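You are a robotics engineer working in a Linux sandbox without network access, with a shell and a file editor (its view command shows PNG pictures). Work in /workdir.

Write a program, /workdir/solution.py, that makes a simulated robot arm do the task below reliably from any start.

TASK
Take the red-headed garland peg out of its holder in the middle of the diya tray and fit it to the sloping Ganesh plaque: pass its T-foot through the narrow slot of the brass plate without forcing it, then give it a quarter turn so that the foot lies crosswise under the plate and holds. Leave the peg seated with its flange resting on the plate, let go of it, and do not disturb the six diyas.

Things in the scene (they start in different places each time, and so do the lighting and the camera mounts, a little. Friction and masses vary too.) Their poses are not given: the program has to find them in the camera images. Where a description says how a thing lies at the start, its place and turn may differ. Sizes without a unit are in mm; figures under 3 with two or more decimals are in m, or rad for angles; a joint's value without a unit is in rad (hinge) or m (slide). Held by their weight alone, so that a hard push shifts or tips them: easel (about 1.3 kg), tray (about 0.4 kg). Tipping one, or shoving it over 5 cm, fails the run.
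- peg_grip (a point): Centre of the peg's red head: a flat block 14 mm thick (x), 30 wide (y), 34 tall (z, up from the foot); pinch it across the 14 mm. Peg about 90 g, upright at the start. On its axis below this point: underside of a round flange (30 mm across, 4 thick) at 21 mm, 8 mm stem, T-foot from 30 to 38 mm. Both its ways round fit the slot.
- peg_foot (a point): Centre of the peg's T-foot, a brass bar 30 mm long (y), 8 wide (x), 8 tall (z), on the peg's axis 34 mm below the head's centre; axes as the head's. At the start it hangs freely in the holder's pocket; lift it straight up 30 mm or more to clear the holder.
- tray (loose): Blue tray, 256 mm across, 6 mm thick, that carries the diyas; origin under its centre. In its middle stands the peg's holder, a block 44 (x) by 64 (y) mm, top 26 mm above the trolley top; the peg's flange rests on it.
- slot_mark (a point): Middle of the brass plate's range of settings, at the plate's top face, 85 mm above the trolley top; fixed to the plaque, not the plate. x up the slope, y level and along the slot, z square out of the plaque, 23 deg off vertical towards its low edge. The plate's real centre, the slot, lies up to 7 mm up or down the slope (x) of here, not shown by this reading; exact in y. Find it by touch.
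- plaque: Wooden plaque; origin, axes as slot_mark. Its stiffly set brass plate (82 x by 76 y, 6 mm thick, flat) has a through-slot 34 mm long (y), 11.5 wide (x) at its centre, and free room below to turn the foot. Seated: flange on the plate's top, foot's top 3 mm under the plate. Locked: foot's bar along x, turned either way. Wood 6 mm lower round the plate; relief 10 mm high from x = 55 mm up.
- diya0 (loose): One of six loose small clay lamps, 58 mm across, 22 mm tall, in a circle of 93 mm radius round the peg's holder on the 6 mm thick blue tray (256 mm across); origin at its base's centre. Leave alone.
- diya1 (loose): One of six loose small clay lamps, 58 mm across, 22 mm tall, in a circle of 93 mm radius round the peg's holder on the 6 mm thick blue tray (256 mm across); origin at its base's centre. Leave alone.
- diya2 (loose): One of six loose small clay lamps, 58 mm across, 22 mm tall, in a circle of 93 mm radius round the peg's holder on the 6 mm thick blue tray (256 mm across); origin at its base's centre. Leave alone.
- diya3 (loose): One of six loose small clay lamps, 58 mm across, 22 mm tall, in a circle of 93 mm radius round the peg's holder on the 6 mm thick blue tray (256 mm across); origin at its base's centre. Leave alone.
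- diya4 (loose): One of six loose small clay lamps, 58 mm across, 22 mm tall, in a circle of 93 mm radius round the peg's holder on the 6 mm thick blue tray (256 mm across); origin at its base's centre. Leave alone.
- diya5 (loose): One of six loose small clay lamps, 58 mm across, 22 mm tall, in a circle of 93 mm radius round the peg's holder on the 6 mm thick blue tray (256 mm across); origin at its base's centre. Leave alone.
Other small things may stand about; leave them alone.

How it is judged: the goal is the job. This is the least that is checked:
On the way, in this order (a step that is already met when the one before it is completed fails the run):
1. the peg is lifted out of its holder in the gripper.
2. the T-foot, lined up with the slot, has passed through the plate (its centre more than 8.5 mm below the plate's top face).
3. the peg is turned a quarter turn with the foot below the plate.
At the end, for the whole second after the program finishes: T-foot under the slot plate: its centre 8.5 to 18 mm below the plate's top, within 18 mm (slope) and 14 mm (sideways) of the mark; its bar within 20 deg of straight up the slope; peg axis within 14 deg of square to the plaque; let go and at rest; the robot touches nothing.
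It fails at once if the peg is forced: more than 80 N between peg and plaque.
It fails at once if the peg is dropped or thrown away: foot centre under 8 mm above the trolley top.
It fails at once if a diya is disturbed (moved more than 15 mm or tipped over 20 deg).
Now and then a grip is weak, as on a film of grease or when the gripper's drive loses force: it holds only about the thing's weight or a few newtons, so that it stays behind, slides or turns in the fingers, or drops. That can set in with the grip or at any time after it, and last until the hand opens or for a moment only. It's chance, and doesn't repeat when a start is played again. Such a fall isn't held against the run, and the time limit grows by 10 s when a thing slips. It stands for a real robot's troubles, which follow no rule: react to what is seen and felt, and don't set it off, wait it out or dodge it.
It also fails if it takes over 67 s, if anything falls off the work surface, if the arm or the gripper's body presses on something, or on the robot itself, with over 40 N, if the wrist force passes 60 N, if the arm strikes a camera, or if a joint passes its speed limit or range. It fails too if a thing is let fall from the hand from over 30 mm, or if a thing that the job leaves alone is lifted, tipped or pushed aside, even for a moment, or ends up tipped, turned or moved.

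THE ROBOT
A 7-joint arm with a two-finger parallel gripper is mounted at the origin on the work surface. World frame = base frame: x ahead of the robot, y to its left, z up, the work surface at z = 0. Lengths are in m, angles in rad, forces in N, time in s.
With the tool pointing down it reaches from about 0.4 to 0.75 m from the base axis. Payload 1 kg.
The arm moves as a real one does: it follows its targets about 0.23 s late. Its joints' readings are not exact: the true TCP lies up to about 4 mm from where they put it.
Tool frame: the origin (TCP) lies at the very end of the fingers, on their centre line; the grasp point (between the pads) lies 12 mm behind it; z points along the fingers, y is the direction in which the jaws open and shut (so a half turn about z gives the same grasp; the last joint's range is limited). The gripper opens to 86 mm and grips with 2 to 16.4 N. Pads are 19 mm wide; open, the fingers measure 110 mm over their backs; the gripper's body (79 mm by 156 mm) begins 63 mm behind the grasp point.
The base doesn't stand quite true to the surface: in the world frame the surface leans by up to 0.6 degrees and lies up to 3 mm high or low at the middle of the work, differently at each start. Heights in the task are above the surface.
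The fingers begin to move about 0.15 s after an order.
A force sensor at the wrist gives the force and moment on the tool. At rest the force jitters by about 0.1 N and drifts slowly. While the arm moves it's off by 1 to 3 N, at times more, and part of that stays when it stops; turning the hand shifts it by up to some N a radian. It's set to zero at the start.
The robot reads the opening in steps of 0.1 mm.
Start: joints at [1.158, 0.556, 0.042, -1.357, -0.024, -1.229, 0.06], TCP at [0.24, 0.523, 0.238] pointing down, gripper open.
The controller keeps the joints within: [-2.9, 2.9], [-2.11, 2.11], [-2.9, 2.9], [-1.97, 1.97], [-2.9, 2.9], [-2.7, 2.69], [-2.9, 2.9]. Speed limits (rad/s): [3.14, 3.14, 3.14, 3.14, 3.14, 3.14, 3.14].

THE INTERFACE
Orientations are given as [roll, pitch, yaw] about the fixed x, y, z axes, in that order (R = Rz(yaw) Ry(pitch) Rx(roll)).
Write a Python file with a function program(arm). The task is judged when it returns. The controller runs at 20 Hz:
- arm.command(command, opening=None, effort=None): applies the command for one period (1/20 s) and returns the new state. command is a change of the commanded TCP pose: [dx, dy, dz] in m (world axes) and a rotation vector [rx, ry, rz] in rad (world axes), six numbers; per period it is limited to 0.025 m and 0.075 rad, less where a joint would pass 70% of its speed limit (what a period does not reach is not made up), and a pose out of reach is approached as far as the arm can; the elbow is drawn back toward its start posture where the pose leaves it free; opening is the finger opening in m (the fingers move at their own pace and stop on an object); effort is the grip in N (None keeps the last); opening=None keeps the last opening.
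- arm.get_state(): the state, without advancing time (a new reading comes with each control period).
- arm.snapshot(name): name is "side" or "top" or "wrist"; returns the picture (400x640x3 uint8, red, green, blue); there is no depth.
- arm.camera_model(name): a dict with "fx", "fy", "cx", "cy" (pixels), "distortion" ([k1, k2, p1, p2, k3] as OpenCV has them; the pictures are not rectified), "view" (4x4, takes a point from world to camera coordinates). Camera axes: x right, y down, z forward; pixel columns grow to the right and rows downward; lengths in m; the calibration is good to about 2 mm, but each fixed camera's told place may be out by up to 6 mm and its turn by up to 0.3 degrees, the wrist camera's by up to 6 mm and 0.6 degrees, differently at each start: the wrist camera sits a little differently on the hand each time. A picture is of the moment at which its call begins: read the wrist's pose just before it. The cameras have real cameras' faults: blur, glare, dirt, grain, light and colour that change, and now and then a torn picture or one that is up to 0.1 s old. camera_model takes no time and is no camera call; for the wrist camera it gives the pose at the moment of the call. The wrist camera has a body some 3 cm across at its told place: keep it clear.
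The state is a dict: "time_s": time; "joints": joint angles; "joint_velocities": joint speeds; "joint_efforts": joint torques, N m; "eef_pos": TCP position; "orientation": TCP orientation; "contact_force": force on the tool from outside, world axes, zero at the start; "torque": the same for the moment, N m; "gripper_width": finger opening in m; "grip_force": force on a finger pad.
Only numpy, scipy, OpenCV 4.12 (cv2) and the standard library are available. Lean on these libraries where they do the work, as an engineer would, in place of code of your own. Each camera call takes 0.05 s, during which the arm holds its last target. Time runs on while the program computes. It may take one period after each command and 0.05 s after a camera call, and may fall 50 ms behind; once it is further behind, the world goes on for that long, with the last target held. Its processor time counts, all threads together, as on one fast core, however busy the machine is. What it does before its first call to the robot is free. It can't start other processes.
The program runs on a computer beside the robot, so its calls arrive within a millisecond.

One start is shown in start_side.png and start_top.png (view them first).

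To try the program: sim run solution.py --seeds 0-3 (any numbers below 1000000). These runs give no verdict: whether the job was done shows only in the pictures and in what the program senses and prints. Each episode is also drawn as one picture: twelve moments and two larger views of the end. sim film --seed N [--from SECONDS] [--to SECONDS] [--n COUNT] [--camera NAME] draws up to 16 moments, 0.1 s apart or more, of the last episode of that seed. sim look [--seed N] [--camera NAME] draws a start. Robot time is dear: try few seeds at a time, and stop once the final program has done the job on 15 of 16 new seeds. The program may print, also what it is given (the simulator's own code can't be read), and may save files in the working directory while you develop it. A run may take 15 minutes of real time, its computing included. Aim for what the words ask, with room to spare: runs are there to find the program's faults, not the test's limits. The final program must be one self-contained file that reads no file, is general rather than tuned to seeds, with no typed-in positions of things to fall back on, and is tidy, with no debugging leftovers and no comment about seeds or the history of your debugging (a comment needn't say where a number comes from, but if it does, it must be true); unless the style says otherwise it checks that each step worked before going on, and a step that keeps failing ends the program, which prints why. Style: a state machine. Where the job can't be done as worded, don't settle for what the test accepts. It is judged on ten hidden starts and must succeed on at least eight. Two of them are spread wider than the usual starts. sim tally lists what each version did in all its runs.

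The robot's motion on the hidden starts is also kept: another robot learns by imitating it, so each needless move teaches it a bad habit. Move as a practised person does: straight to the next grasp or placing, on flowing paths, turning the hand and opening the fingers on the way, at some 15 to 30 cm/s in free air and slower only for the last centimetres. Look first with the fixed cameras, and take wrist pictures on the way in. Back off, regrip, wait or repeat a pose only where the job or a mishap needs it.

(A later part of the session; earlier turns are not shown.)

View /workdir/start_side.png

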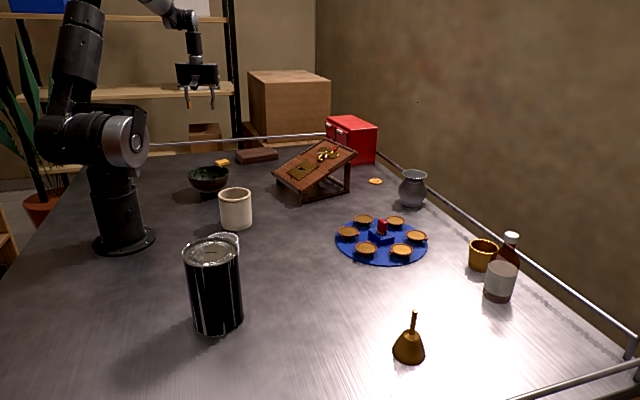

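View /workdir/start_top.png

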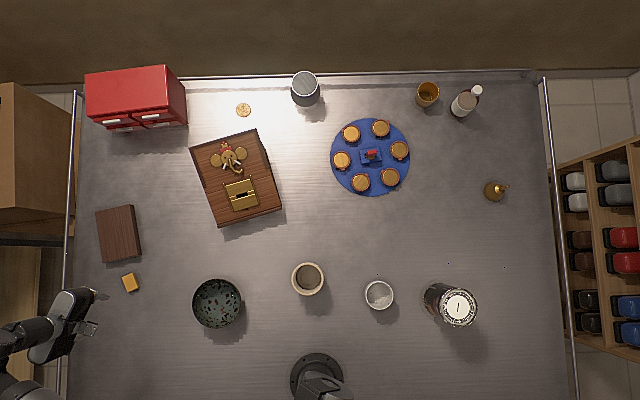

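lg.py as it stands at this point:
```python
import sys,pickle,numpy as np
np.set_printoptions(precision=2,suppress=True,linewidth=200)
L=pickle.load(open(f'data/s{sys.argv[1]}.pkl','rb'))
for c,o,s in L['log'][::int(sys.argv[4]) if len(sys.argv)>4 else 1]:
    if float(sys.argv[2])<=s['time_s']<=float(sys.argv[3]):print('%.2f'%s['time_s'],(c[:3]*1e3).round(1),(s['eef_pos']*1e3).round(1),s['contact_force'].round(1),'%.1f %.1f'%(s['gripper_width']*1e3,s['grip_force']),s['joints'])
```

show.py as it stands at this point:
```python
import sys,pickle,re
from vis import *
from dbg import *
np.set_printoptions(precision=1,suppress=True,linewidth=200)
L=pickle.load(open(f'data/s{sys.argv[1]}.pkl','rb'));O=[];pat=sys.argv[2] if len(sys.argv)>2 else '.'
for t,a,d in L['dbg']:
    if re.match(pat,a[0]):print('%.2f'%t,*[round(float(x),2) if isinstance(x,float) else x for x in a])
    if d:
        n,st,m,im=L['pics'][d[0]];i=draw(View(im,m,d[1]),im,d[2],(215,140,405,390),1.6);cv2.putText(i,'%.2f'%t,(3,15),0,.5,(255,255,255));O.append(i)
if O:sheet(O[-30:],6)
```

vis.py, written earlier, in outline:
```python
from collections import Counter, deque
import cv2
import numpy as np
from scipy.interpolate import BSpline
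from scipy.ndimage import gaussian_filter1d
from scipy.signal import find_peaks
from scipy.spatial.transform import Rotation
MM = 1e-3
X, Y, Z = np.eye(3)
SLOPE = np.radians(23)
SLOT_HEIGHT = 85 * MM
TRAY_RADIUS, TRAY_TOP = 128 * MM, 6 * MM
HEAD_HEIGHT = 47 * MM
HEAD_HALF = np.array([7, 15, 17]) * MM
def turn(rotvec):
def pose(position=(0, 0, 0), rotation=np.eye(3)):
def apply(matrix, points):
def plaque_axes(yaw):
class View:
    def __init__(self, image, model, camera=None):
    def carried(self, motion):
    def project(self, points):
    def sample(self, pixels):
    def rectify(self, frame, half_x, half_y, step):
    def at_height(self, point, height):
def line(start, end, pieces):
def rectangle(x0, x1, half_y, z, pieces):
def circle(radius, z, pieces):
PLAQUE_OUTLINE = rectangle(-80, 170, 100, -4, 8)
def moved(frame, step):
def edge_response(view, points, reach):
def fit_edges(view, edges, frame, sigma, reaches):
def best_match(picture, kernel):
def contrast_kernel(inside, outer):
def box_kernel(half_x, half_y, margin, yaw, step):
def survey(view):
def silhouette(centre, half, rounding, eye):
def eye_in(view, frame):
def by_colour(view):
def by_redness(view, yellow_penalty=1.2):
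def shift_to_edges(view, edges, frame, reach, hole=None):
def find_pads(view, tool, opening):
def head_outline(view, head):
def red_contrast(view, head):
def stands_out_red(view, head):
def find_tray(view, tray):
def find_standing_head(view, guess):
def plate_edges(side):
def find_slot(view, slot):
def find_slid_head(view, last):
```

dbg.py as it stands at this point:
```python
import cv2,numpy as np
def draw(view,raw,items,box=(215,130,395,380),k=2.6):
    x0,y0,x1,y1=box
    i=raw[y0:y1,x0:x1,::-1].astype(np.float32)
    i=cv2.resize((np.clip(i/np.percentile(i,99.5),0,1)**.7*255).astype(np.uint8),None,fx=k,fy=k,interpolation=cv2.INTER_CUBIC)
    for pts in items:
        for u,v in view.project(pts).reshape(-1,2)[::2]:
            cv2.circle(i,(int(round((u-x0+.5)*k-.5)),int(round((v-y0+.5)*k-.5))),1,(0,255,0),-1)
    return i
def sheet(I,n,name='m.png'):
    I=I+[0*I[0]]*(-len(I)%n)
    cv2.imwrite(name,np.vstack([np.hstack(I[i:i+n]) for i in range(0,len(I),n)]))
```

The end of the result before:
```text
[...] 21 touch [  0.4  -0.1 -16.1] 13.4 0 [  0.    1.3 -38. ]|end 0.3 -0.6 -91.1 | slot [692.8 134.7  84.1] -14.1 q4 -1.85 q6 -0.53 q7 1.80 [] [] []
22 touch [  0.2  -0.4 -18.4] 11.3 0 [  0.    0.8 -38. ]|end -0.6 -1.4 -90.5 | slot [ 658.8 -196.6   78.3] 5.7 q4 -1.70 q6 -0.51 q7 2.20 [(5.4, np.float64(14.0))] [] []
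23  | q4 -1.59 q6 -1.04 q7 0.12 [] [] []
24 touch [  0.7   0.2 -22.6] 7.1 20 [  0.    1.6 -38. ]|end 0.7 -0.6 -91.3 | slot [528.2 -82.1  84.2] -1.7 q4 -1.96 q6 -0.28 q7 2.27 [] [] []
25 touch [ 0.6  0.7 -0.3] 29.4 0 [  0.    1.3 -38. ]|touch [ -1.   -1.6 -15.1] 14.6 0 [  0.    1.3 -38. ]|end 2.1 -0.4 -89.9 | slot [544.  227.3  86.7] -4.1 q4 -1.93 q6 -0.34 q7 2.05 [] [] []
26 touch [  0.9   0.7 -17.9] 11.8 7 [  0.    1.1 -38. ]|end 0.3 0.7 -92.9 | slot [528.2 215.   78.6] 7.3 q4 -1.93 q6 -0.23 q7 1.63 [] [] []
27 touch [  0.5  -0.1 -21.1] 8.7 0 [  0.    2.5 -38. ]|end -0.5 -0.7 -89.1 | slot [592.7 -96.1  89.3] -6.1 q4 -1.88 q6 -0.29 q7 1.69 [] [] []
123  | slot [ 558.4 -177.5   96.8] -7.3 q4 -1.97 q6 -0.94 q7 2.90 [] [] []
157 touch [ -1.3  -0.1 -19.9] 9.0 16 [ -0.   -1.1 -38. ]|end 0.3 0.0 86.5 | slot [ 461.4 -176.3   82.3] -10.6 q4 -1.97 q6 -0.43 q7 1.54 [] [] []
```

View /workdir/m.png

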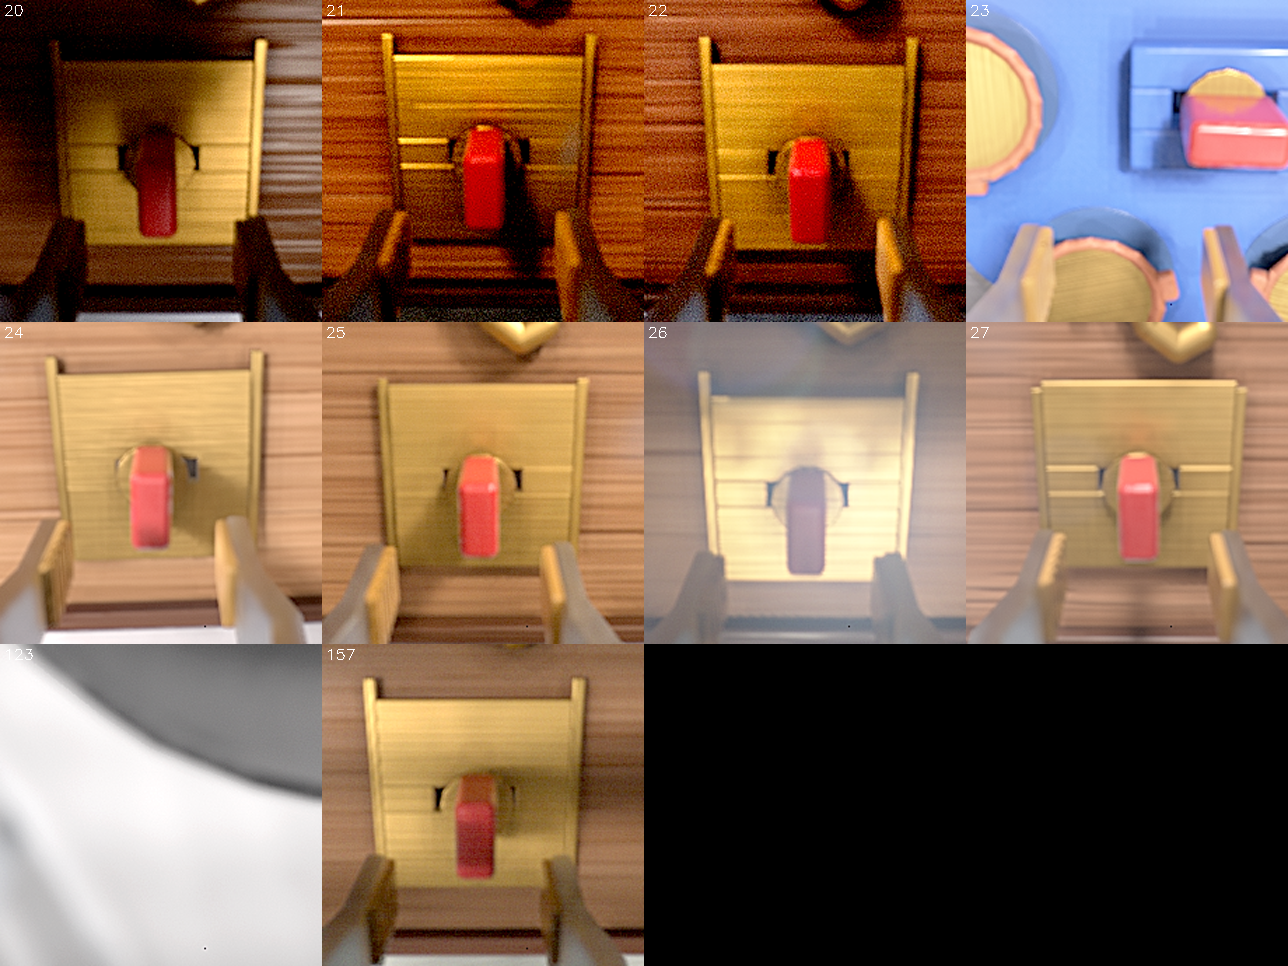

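```bash
cd /workdir; grep 'seed 123 drawn' last.txt; python3 lg.py 123 0 15 10; python3 show.py 24 'slot|held|tray|pads'; python3 show.py 27 'slot|held|tray';python3 show.py 25 'slot|foot|ins|feel' | head -48;python3 show.py 157 'slot|foot';  python3 show.py 123 'slot|head'; cat > t7.py <<'E'
import pickle,sys
from vis import *
from dbg import *
O=[]
for s in (23,123):
    n,st,m,im=pickle.load(open(f'data/s{s}.pkl','rb'))['pics'][0];v=View(im,m);h,p=survey(v);print(h[:3,3],p[:3,3])
    O.append(draw(v,im,[apply(p,PLAQUE_OUTLINE),apply(h@pose(-Z*.041),circle(128,0,32))],(170,90,460,280),3))
for s in (24,27):
    L=pickle.load(open(f'data/s{s}.pkl','rb'));t,a=[(t,a) for t,a,d in L['dbg'] if a[0]=='slot'][-2]
    n,st,m,im=min(L['pics'],key=lambda p:abs(p[1]['time_s']+.05-t));v=View(im,m);sl,f=find_slot(v,pose(a[1]*MM,plaque_axes(np.radians(a[2]))))
    O.append(draw(v,im,[apply(sl,plate_edges(1))],(170,140,460,330),3))
sheet(O,2,'m0.png')
E
python3 t7.py; cp $(grep 'seed 123 drawn' last.txt | awk '{print $NF}') m1.png
```

View /workdir/m0.png

View /workdir/m1.png

```text
seed 123 drawn, picture: /workdir/pics/film_19_123.png
0.10 [ 1.2 -1.7 -0.1] [238.3 523.3 238.2] [-0.1 -0.  -0.1] 85.5 0.0 [ 1.16  0.56  0.04 -1.36 -0.02 -1.23  0.06]
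0.60 [ 5.8 -8.  -0.8] [258.1 497.9 236.7] [-0.8  0.9 -0.3] 44.2 0.0 [ 1.11  0.53  0.04 -1.41 -0.02 -1.2  -0.06]
1.10 [ 3.5 -4.9 -0.5] [309.4 427.5 231. ] [ 0.1 -0.3  1. ] 44.0 0.0 [ 0.93  0.45  0.09 -1.55 -0.04 -1.14 -0.67]
1.60 [ 3.1 -4.4 -0.6] [344.1 378.6 225.7] [-0.4 -0.8 -0.6] 44.0 0.0 [ 0.77  0.41  0.15 -1.63 -0.07 -1.1  -1.33]
2.10 [ 3.3 -4.6 -0.7] [375.7 334.4 220. ] [-0.7 -1.3  0. ] 44.0 0.0 [ 0.63  0.39  0.21 -1.68 -0.09 -1.08 -1.99]
2.60 [ 4.3 -6.  -1.2] [409.5 287.2 212.7] [-0.  -0.5  1.4] 44.0 0.0 [ 0.48  0.39  0.25 -1.71 -0.11 -1.05 -2.66]
3.10 [  7.8 -10.8  -4.2] [448.4 233.6 196.5] [-1.3 -0.1  0. ] 44.0 0.0 [-0.2   0.4   1.01 -1.89 -0.38 -1.08 -2.89]
3.80 [ 0.5 -0.9 -8.7] [521.5 119.2 130.9] [-0.7 -0.6  0. ] 44.0 0.0 [-0.58  0.65  1.28 -1.95 -0.71 -1.11 -2.89]
4.45 [ 0.7 -1.1 -4.3] [527.1 107.8  77.8] [-0.9 -0.2 -0. ] 44.0 0.0 [-0.51  0.71  1.12 -1.97 -0.78 -0.99 -2.89]
4.95 [ 0.  -0.3 -0. ] [533.2 102.3  42.5] [-0.  -0.6 -0.4] 44.0 0.0 [-0.49  0.78  1.06 -1.97 -0.86 -0.94 -2.9 ]
5.45 [0.  0.  2.2] [536.2 100.7  38.3] [-0.5 -0.5 -0.7] 13.9 16.4 [-0.5   0.8   1.08 -1.97 -0.89 -0.96 -2.9 ]
6.00 [-0.8 -1.7 13.8] [532.7 100.1  79.2] [ 0.6 -1.4 -2.2] 13.9 16.4 [-0.59  0.77  1.25 -1.97 -0.85 -1.08 -2.9 ]
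6.60 [ -5.7 -12.7   1.4] [541.3  70.2 181.2] [ 0.5 -1.  -0.3] 13.9 16.4 [-0.82  1.09  1.98 -1.97 -1.04 -1.76 -2.88]
7.25 [ 2.6 -1.2 -6.9] [529.6  52.2 245.4] [-0.4 -0.3 -0.7] 13.9 16.4 [-0.56  1.59  2.71 -1.97 -1.25 -2.67 -2.9 ]
8.00 [ 0.7 -0.1 -1.6] [505.7 -42.7 240.9] [-0.3 -1.9 -1. ] 13.9 16.4 [-0.74  1.61  2.76 -1.97 -1.06 -2.7  -2.9 ]
8.70 [ -3.8 -14.  -19.7] [492.8 -68.3 240. ] [ 0.9  0.5 -1.8] 13.9 16.4 [-0.81  1.61  2.77 -1.96 -0.98 -2.69 -2.9 ]
9.35 [  5.   -9.4 -15.4] [484.7 -80.6 245.6] [ 0.  -1.3 -1.2] 13.9 16.4 [-0.84  1.62  2.82 -1.97 -0.93 -2.7  -2.9 ]
9.95 [  5.6  -9.3 -17.3] [483.2 -79.6 253.1] [ 0.4 -0.4 -0.8] 13.9 16.4 [-0.84  1.62  2.86 -1.97 -0.91 -2.7  -2.9 ]
10.45 [ 0.4 -0.1 -1. ] [482.8 -82.6 251.7] [ 0.7 -0.4 -0.6] 13.9 16.4 [-0.84  1.63  2.87 -1.97 -0.91 -2.7  -2.9 ]
10.95 [ 0.2 -0.  -0.4] [484.7 -80.2 246.6] [ 0.  -1.  -1.1] 13.9 16.4 [-0.84  1.64  2.86 -1.97 -0.93 -2.7  -2.9 ]
11.45 [ 0.2 -0.  -0.4] [485.7 -78.4 244. ] [-0.1 -0.7 -0.6] 13.9 16.4 [-0.83  1.65  2.86 -1.97 -0.93 -2.7  -2.9 ]
11.95 [ 0.2 -0.  -0.4] [486.3 -77.3 242.1] [ 0.  -0.7 -1. ] 13.9 16.4 [-0.83  1.65  2.85 -1.97 -0.94 -2.7  -2.9 ]
12.45 [ 0.2 -0.  -0.4] [486.9 -76.2 240.2] [ 0.1 -1.  -1.2] 13.9 16.4 [-0.83  1.65  2.85 -1.97 -0.94 -2.7  -2.9 ]
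12.95 [ 0.2 -0.  -0.4] [487.5 -75.2 238.4] [ 0.  -1.  -0.8] 13.9 16.4 [-0.83  1.66  2.85 -1.97 -0.95 -2.7  -2.9 ]
13.45 [ 0.2 -0.  -0.4] [488.2 -74.1 236.5] [-0.3 -1.  -0.6] 13.9 16.4 [-0.82  1.66  2.84 -1.97 -0.95 -2.7  -2.9 ]
13.95 [ 0.2 -0.  -0.4] [488.8 -73.1 234.7] [ 0.4 -0.6 -0.9] 13.9 16.4 [-0.82  1.66  2.84 -1.97 -0.96 -2.7  -2.9 ]
14.45 [ 0.2 -0.  -0.4] [489.4 -72.  232.8] [-0. -1. -1.] 13.9 16.4 [-0.82  1.67  2.84 -1.97 -0.96 -2.7  -2.9 ]
1.60 pads [ 6.  -4.4  1.3] 0.21
1.60 tray [481.9 228.4   1.7] 0.42 tcp [420.2 312.8 201.4]
1.75 pads [ 3.8 -4.5  2.2] 0.29
1.75 tray [486.1 224.6   4.2] 0.31 tcp [443.8 284.1 187.6]
1.90 pads [ 4.  -4.4  2. ] 0.36
1.90 tray [486.2 224.1   4. ] 0.38 tcp [463.1 262.4 171.5]
2.05 pads [ 4.5 -4.5  1.3] 0.29
2.05 tray [486.1 224.2   3.7] 0.38 tcp [478.4 242.2 150.6]
2.20 pads [ 4.5 -3.4  1.7] 0.36
2.20 tray [485.6 224.5   5.2] 0.56 tcp [486.6 231.3 129.4]
2.35 pads [ 5.1 -4.4  0.9] 0.36
2.35 tray [485.7 224.6   5.4] 0.46 tcp [488.8 224.9 109. ]
2.50 pads [ 4.5 -4.3  1.1] 0.25
2.50 tray [485.8 224.8   5.3] 0.33 tcp [489.3 222.1  93.5]
3.65 held [-0.3  0.  -8.4] [ 1.1 -0.5  0.1  0.2 -2.2 -0.9]
5.65 slot [543.7 -75.6  93.7] 0.15 0.58 tcp [-14.4  56.4 110. ]
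5.80 slot [526.3 -84.5  85.8] -1.93 0.65 tcp [  5.1  24.8 109.1]
5.95 slot [525.7 -83.3  87.2] 0.08 0.69 tcp [ 7.2 14.5 94.5]
6.10 slot [526.4 -83.8  86.5] 0.23 0.69 tcp [10.3 12.  78.5]
6.25 slot [527.5 -84.5  85. ] -1.53 0.5 tcp [ 8.7  8.9 66.9]
6.40 slot [527.8 -84.6  84.1] -1.46 0.42 tcp [ 6.6  6.7 58. ]
6.55 slot [526.9 -83.9  86. ] 0.43 0.69 tcp [ 2.6  5.1 48.1]
6.70 slot [526.9 -83.6  86.4] 0.06 0.65 tcp [ 0.5  3.8 42.3]
7.00 slot [527.7 -83.9  85.7] -1.64 0.62 tcp [-1.   2.4 36.8]
7.25 slot [527.9 -84.4  84.6] -1.52 0.54 tcp [-0.5  1.7 36.8]
7.50 slot [527.9 -83.9  85.5] -1.53 0.73 tcp [-1.3  1.8 34.3]
7.75 slot [527.9 -84.2  85.1] -1.71 0.46 tcp [-2.5  0.6 34.4]
8.00 slot [528.2 -82.1  84.2] -1.73 0.38 tcp [-0.6 -2.2 35.4]
1.85 tray [625.2 282.1   6.9] 0.4 tcp [536.2 336.4 195.8]
2.00 tray [624.9 282.5   7. ] 0.42 tcp [568.2 314.9 183. ]
2.15 tray [624.7 282.5   7.1] 0.46 tcp [591.8 300.5 169. ]
2.30 tray [624.2 282.8   7.7] 0.5 tcp [609.8 289.  147.8]
2.45 tray [624.1 282.4   6.8] 0.48 tcp [619.3 284.3 127.1]
2.60 tray [623.7 282.3   6.2] 0.46 tcp [624.9 283.6 111.3]
2.75 tray [623.7 282.7   7.1] 0.31 tcp [626.  284.9  98.3]
3.90 held [-0.3  0.  -8.2] [ 1.2 -0.5  0.1  0.2 -2.  -0.8]
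6.20 slot [ 576.9 -108.5   82.8] -5.23 0.46 tcp [ 23.6  61.5 107.6]
6.35 slot [592.8 -96.2  89.5] -6.19 0.81 tcp [  4.5  11.3 103.7]
6.50 slot [592.8 -95.8  89.7] -6.24 0.77 tcp [ 8.  -1.4 94.7]
6.65 slot [592.7 -95.8  89.7] -6.18 0.81 tcp [ 2.4 -2.1 76.5]
6.80 slot [592.7 -95.9  89.8] -6.0 0.77 tcp [-0.4 -1.9 62.6]
6.95 slot [592.7 -96.   89.6] -6.06 0.65 tcp [-2.4  0.6 52.9]
7.10 slot [592.7 -96.1  89.5] -6.14 0.62 tcp [-1.5 -1.  46.9]
7.25 slot [592.7 -96.1  89.3] -6.06 0.69 tcp [-0.5 -1.1 42.5]
7.45 slot [543.2 226.6  85.9] -4.2 0.85 tcp [ -4.1 -40.2 111.5]
7.45 foot None
7.60 slot [543.3 226.7  86.5] -4.07 0.73 tcp [ -5.2 -16.8 104.5]
7.60 foot None
7.75 slot [543.7 226.9  86.2] -4.17 0.65 tcp [ -2.3 -10.   89.5]
7.75 foot None
7.90 slot [543.8 227.2  86.5] -4.15 0.69 tcp [-2.2 -4.2 73.5]
7.90 foot None
8.05 slot [543.9 227.4  86.6] -4.21 0.69 tcp [-1.6 -3.  61. ]
8.05 foot None
8.20 slot [544.1 227.3  86.6] -4.24 0.81 tcp [-1.1 -2.1 52.2]
8.20 foot None
8.35 slot [544.  227.3  86.7] -4.12 0.77 tcp [-0.7 -1.7 45.8]
8.35 foot None
8.50 ins 3.9 [-0.5 -0.4 10.2] [-0.8 -0.  -0.2]
8.55 ins 2.8 [-0.4 -0.3  9.1] [-0.6  0.   0.1]
8.60 ins 1.7 [-0.2 -0.1  8. ] [-0.7  0.2  0.2]
8.65 ins 0.6 [-0.2 -0.1  6.9] [-0.1 -0.2  0.3]
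8.70 ins -0.5 [-0.1 -0.   5.8] [ 0.4 -0.7  0.3]
8.75 ins -1.6 [-0.1 -0.   4.7] [0.3 0.  0.2]
8.80 ins -2.7 [-0.1 -0.   3.5] [-0.  -0.4  0. ]
8.85 ins -3.8 [-0.1 -0.   2.3] [ 0.7 -0.  -0.6]
8.90 ins -4.9 [-0.1 -0.   1.2] [ 0.2 -0.   1.8]
8.95 ins -6.0 [-0.   0.1  0.7] [-0.2 -0.3  6.8]
9.15 feel -3.06 [0. 0. 0.] [-0.1  0.8 -1.7] [-0.1 -0.   0.3]
9.20 feel -3.33 [0.1 0.1 0. ] [ 0.5  0.6 -2.1] [ 0.9  0.4 -0.1]
9.25 feel -3.63 [0.1 0.2 0. ] [-0.1  0.6 -2.2] [ 0.3  0.9 -0.5]
9.30 feel -3.93 [0.1 0.3 0. ] [-0.7  0.6 -1.9] [-0.3  0.   0.1]
9.35 feel -4.22 [-0.   0.5  0. ] [-0.2  0.6 -2.1] [ 0.5  0.9 -0.3]
9.40 feel -4.52 [-0.2  0.5  0. ] [-0.1  0.6 -2.1] [ 0.8  0.3 -0.1]
9.45 feel -4.82 [-0.5  0.5  0. ] [-0.4  0.6 -1.9] [-0.1  0.1  0.4]
9.50 feel -5.08 [-0.7  0.4  0. ] [-0.3  0.6 -2.1] [ 0.2  0.7 -0. ]
9.55 feel -5.38 [-0.9  0.1  0. ] [-0.3  0.6 -2.1] [-0.1  0.6 -0.7]
9.60 feel -5.68 [-1.  -0.2  0. ] [-0.2  0.6 -2. ] [-0.1  0.2 -0. ]
9.65 feel -5.98 [-1.  -0.6  0. ] [ 0.2  0.6 -2.2] [-0.1 -0.   0.2]
9.70 feel -6.25 [-0.8 -1.   0. ] [ 0.3  0.6 -2.7] [ 0.2 -0.1  0.2]
9.75 feel -6.53 [-0.5 -1.3  0. ] [ 0.1  0.6 -3.2] [-0.1 -0.1 -0.2]
9.80 feel -6.83 [-0.1 -1.5  0. ] [ 0.5  0.6 -3.5] [ 0.   0.3 -0.2]
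9.85 feel -7.13 [ 0.4 -1.6  0. ] [ 1.1  0.6 -3.8] [ 0.1  0.6 -0.1]
9.90 ins -8.23 [ 1.2  0.6 -4.1] [0.2 1.1 0.2]
9.95 ins -9.33 [ 1.3  0.5 -4.5] [0.1 0.8 0.1]
10.00 ins -10.43 [ 1.2  0.5 -5.1] [0.6 1.  0.2]
10.05 ins -11.53 [ 0.7  0.5 -5.9] [0.2 1.  0.5]
10.10 ins -12.63 [ 0.1  0.5 -6.9] [0.  0.9 0.2]
10.15 ins -13.73 [-0.3  0.5 -7.9] [ 0.3  1.1 -0.1]
10.20 ins -14.83 [-0.4  0.5 -9. ] [ 0.3  0.9 -0.5]
10.25 ins -15.93 [ -0.6   0.4 -10.1] [-0.   1.2  0.2]
10.30 ins -17.03 [ -0.8   0.4 -11.2] [0.7 1.3 0.1]
7.20 slot [ 460.4 -176.5   81.4] -10.62 0.77 tcp [ 26.9  46.4 106.7]
7.20 foot None
7.35 slot [ 460.9 -176.    81.4] -10.73 0.77 tcp [ 20.1  19.5 106.1]
7.35 foot None
7.50 slot [ 461.  -176.3   82.1] -10.58 0.85 tcp [13.5  9.9 93.9]
7.50 foot None
7.65 slot [ 461.2 -176.1   81.9] -10.59 0.62 tcp [ 9.8  9.6 79.1]
7.65 foot None
7.80 slot [ 461.2 -176.3   82.3] -10.35 0.77 tcp [ 8.4  8.5 66.9]
7.80 foot None
7.95 slot [ 461.3 -176.3   82.4] -10.41 0.77 tcp [ 7.7  6.2 57.7]
7.95 foot None
8.10 slot [ 461.3 -176.3   82.5] -10.49 0.81 tcp [ 2.7  5.3 47.8]
8.10 foot None
8.25 slot [ 461.4 -176.2   82.4] -10.37 0.77 tcp [ 0.1  4.4 41. ]
8.25 foot 1.24
8.55 slot [ 461.3 -176.2   82.4] -10.62 0.69 tcp [-1.   3.6 34.3]
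8.55 foot 1.2
8.80 slot [ 461.3 -176.2   82.4] -10.7 0.81 tcp [-0.8  3.3 33.3]
8.80 foot 1.1
9.05 slot [ 461.3 -176.2   82.4] -10.66 0.85 tcp [-0.5  3.9 32.6]
9.05 foot 1.21
9.30 slot [ 461.4 -176.3   82.3] -10.59 0.88 tcp [-0.3  3.4 32.7]
9.30 foot 1.11
3.25 head [536.   94.4  46.5] -38.62
3.40 head [535.2  95.6  47.4] -40.18
3.55 head [535.2  96.3  46.5] -37.7
3.70 head [534.3  96.9  47. ] -41.04
3.85 head [534.3  97.3  47.2] -40.28
4.00 head [533.4  98.1  47.5] -43.94
4.15 head [533.5  98.2  47.4] -43.65
7.20 slot [ 442.4 -177.3   74.1] -10.79 0.0 tcp [104.5 255.7 135.4]
7.35 slot [ 483.  -192.9   82.1] -10.79 0.0 tcp [ 63.6 246.  151.7]
7.50 slot [ 475.8 -190.6   80.6] -10.79 0.0 tcp [ 70.  237.5 147.4]
7.65 slot [ 450.8 -182.4   76. ] -10.79 0.0 tcp [ 94.5 218.1 140.9]
7.80 slot [ 490.6 -158.8   92.7] -10.78 0.08 tcp [ 55.7 157.7 140. ]
7.95 slot [ 470.3 -182.8   80.4] -10.95 0.15 tcp [ 72.  155.7 146. ]
8.10 slot [ 467.1 -191.4   77.1] -10.92 0.27 tcp [ 72.  152.7 146.2]
8.30 slot [ 471.7 -193.5   79.6] -10.89 0.23 tcp [ 64.1 152.5 143.8]
8.40 slot [ 493.3 -143.9   95. ] -10.17 0.65 tcp [ 44.8  88.9 133.1]
8.50 slot [ 509.4 -172.5   92.8] -9.86 0.62 tcp [ 25.   95.3 145.5]
8.75 slot [ 534.3 -156.6   98.4] -8.75 0.54 tcp [  5.2  81.  151.6]
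9.00 slot [ 540.5 -155.6   99.4] -7.37 0.5 tcp [ -1.6  72.6 152.5]
9.25 slot [ 555.8 -184.1   95.3] -9.24 0.38 tcp [-21.3  90.7 170.2]
9.50 slot [ 557.5 -187.    92.8] -8.89 0.38 tcp [-21.5  95.  176.5]
9.75 slot [ 558.4 -177.5   96.8] -7.32 0.38 tcp [-19.6  88.3 175.3]
[ 0.65827986 -0.07271973  0.047     ] [0.57001543 0.25399658 0.085     ]
[0.53911543 0.1049887  0.047     ] [ 0.46587996 -0.16099056  0.085     ]
```

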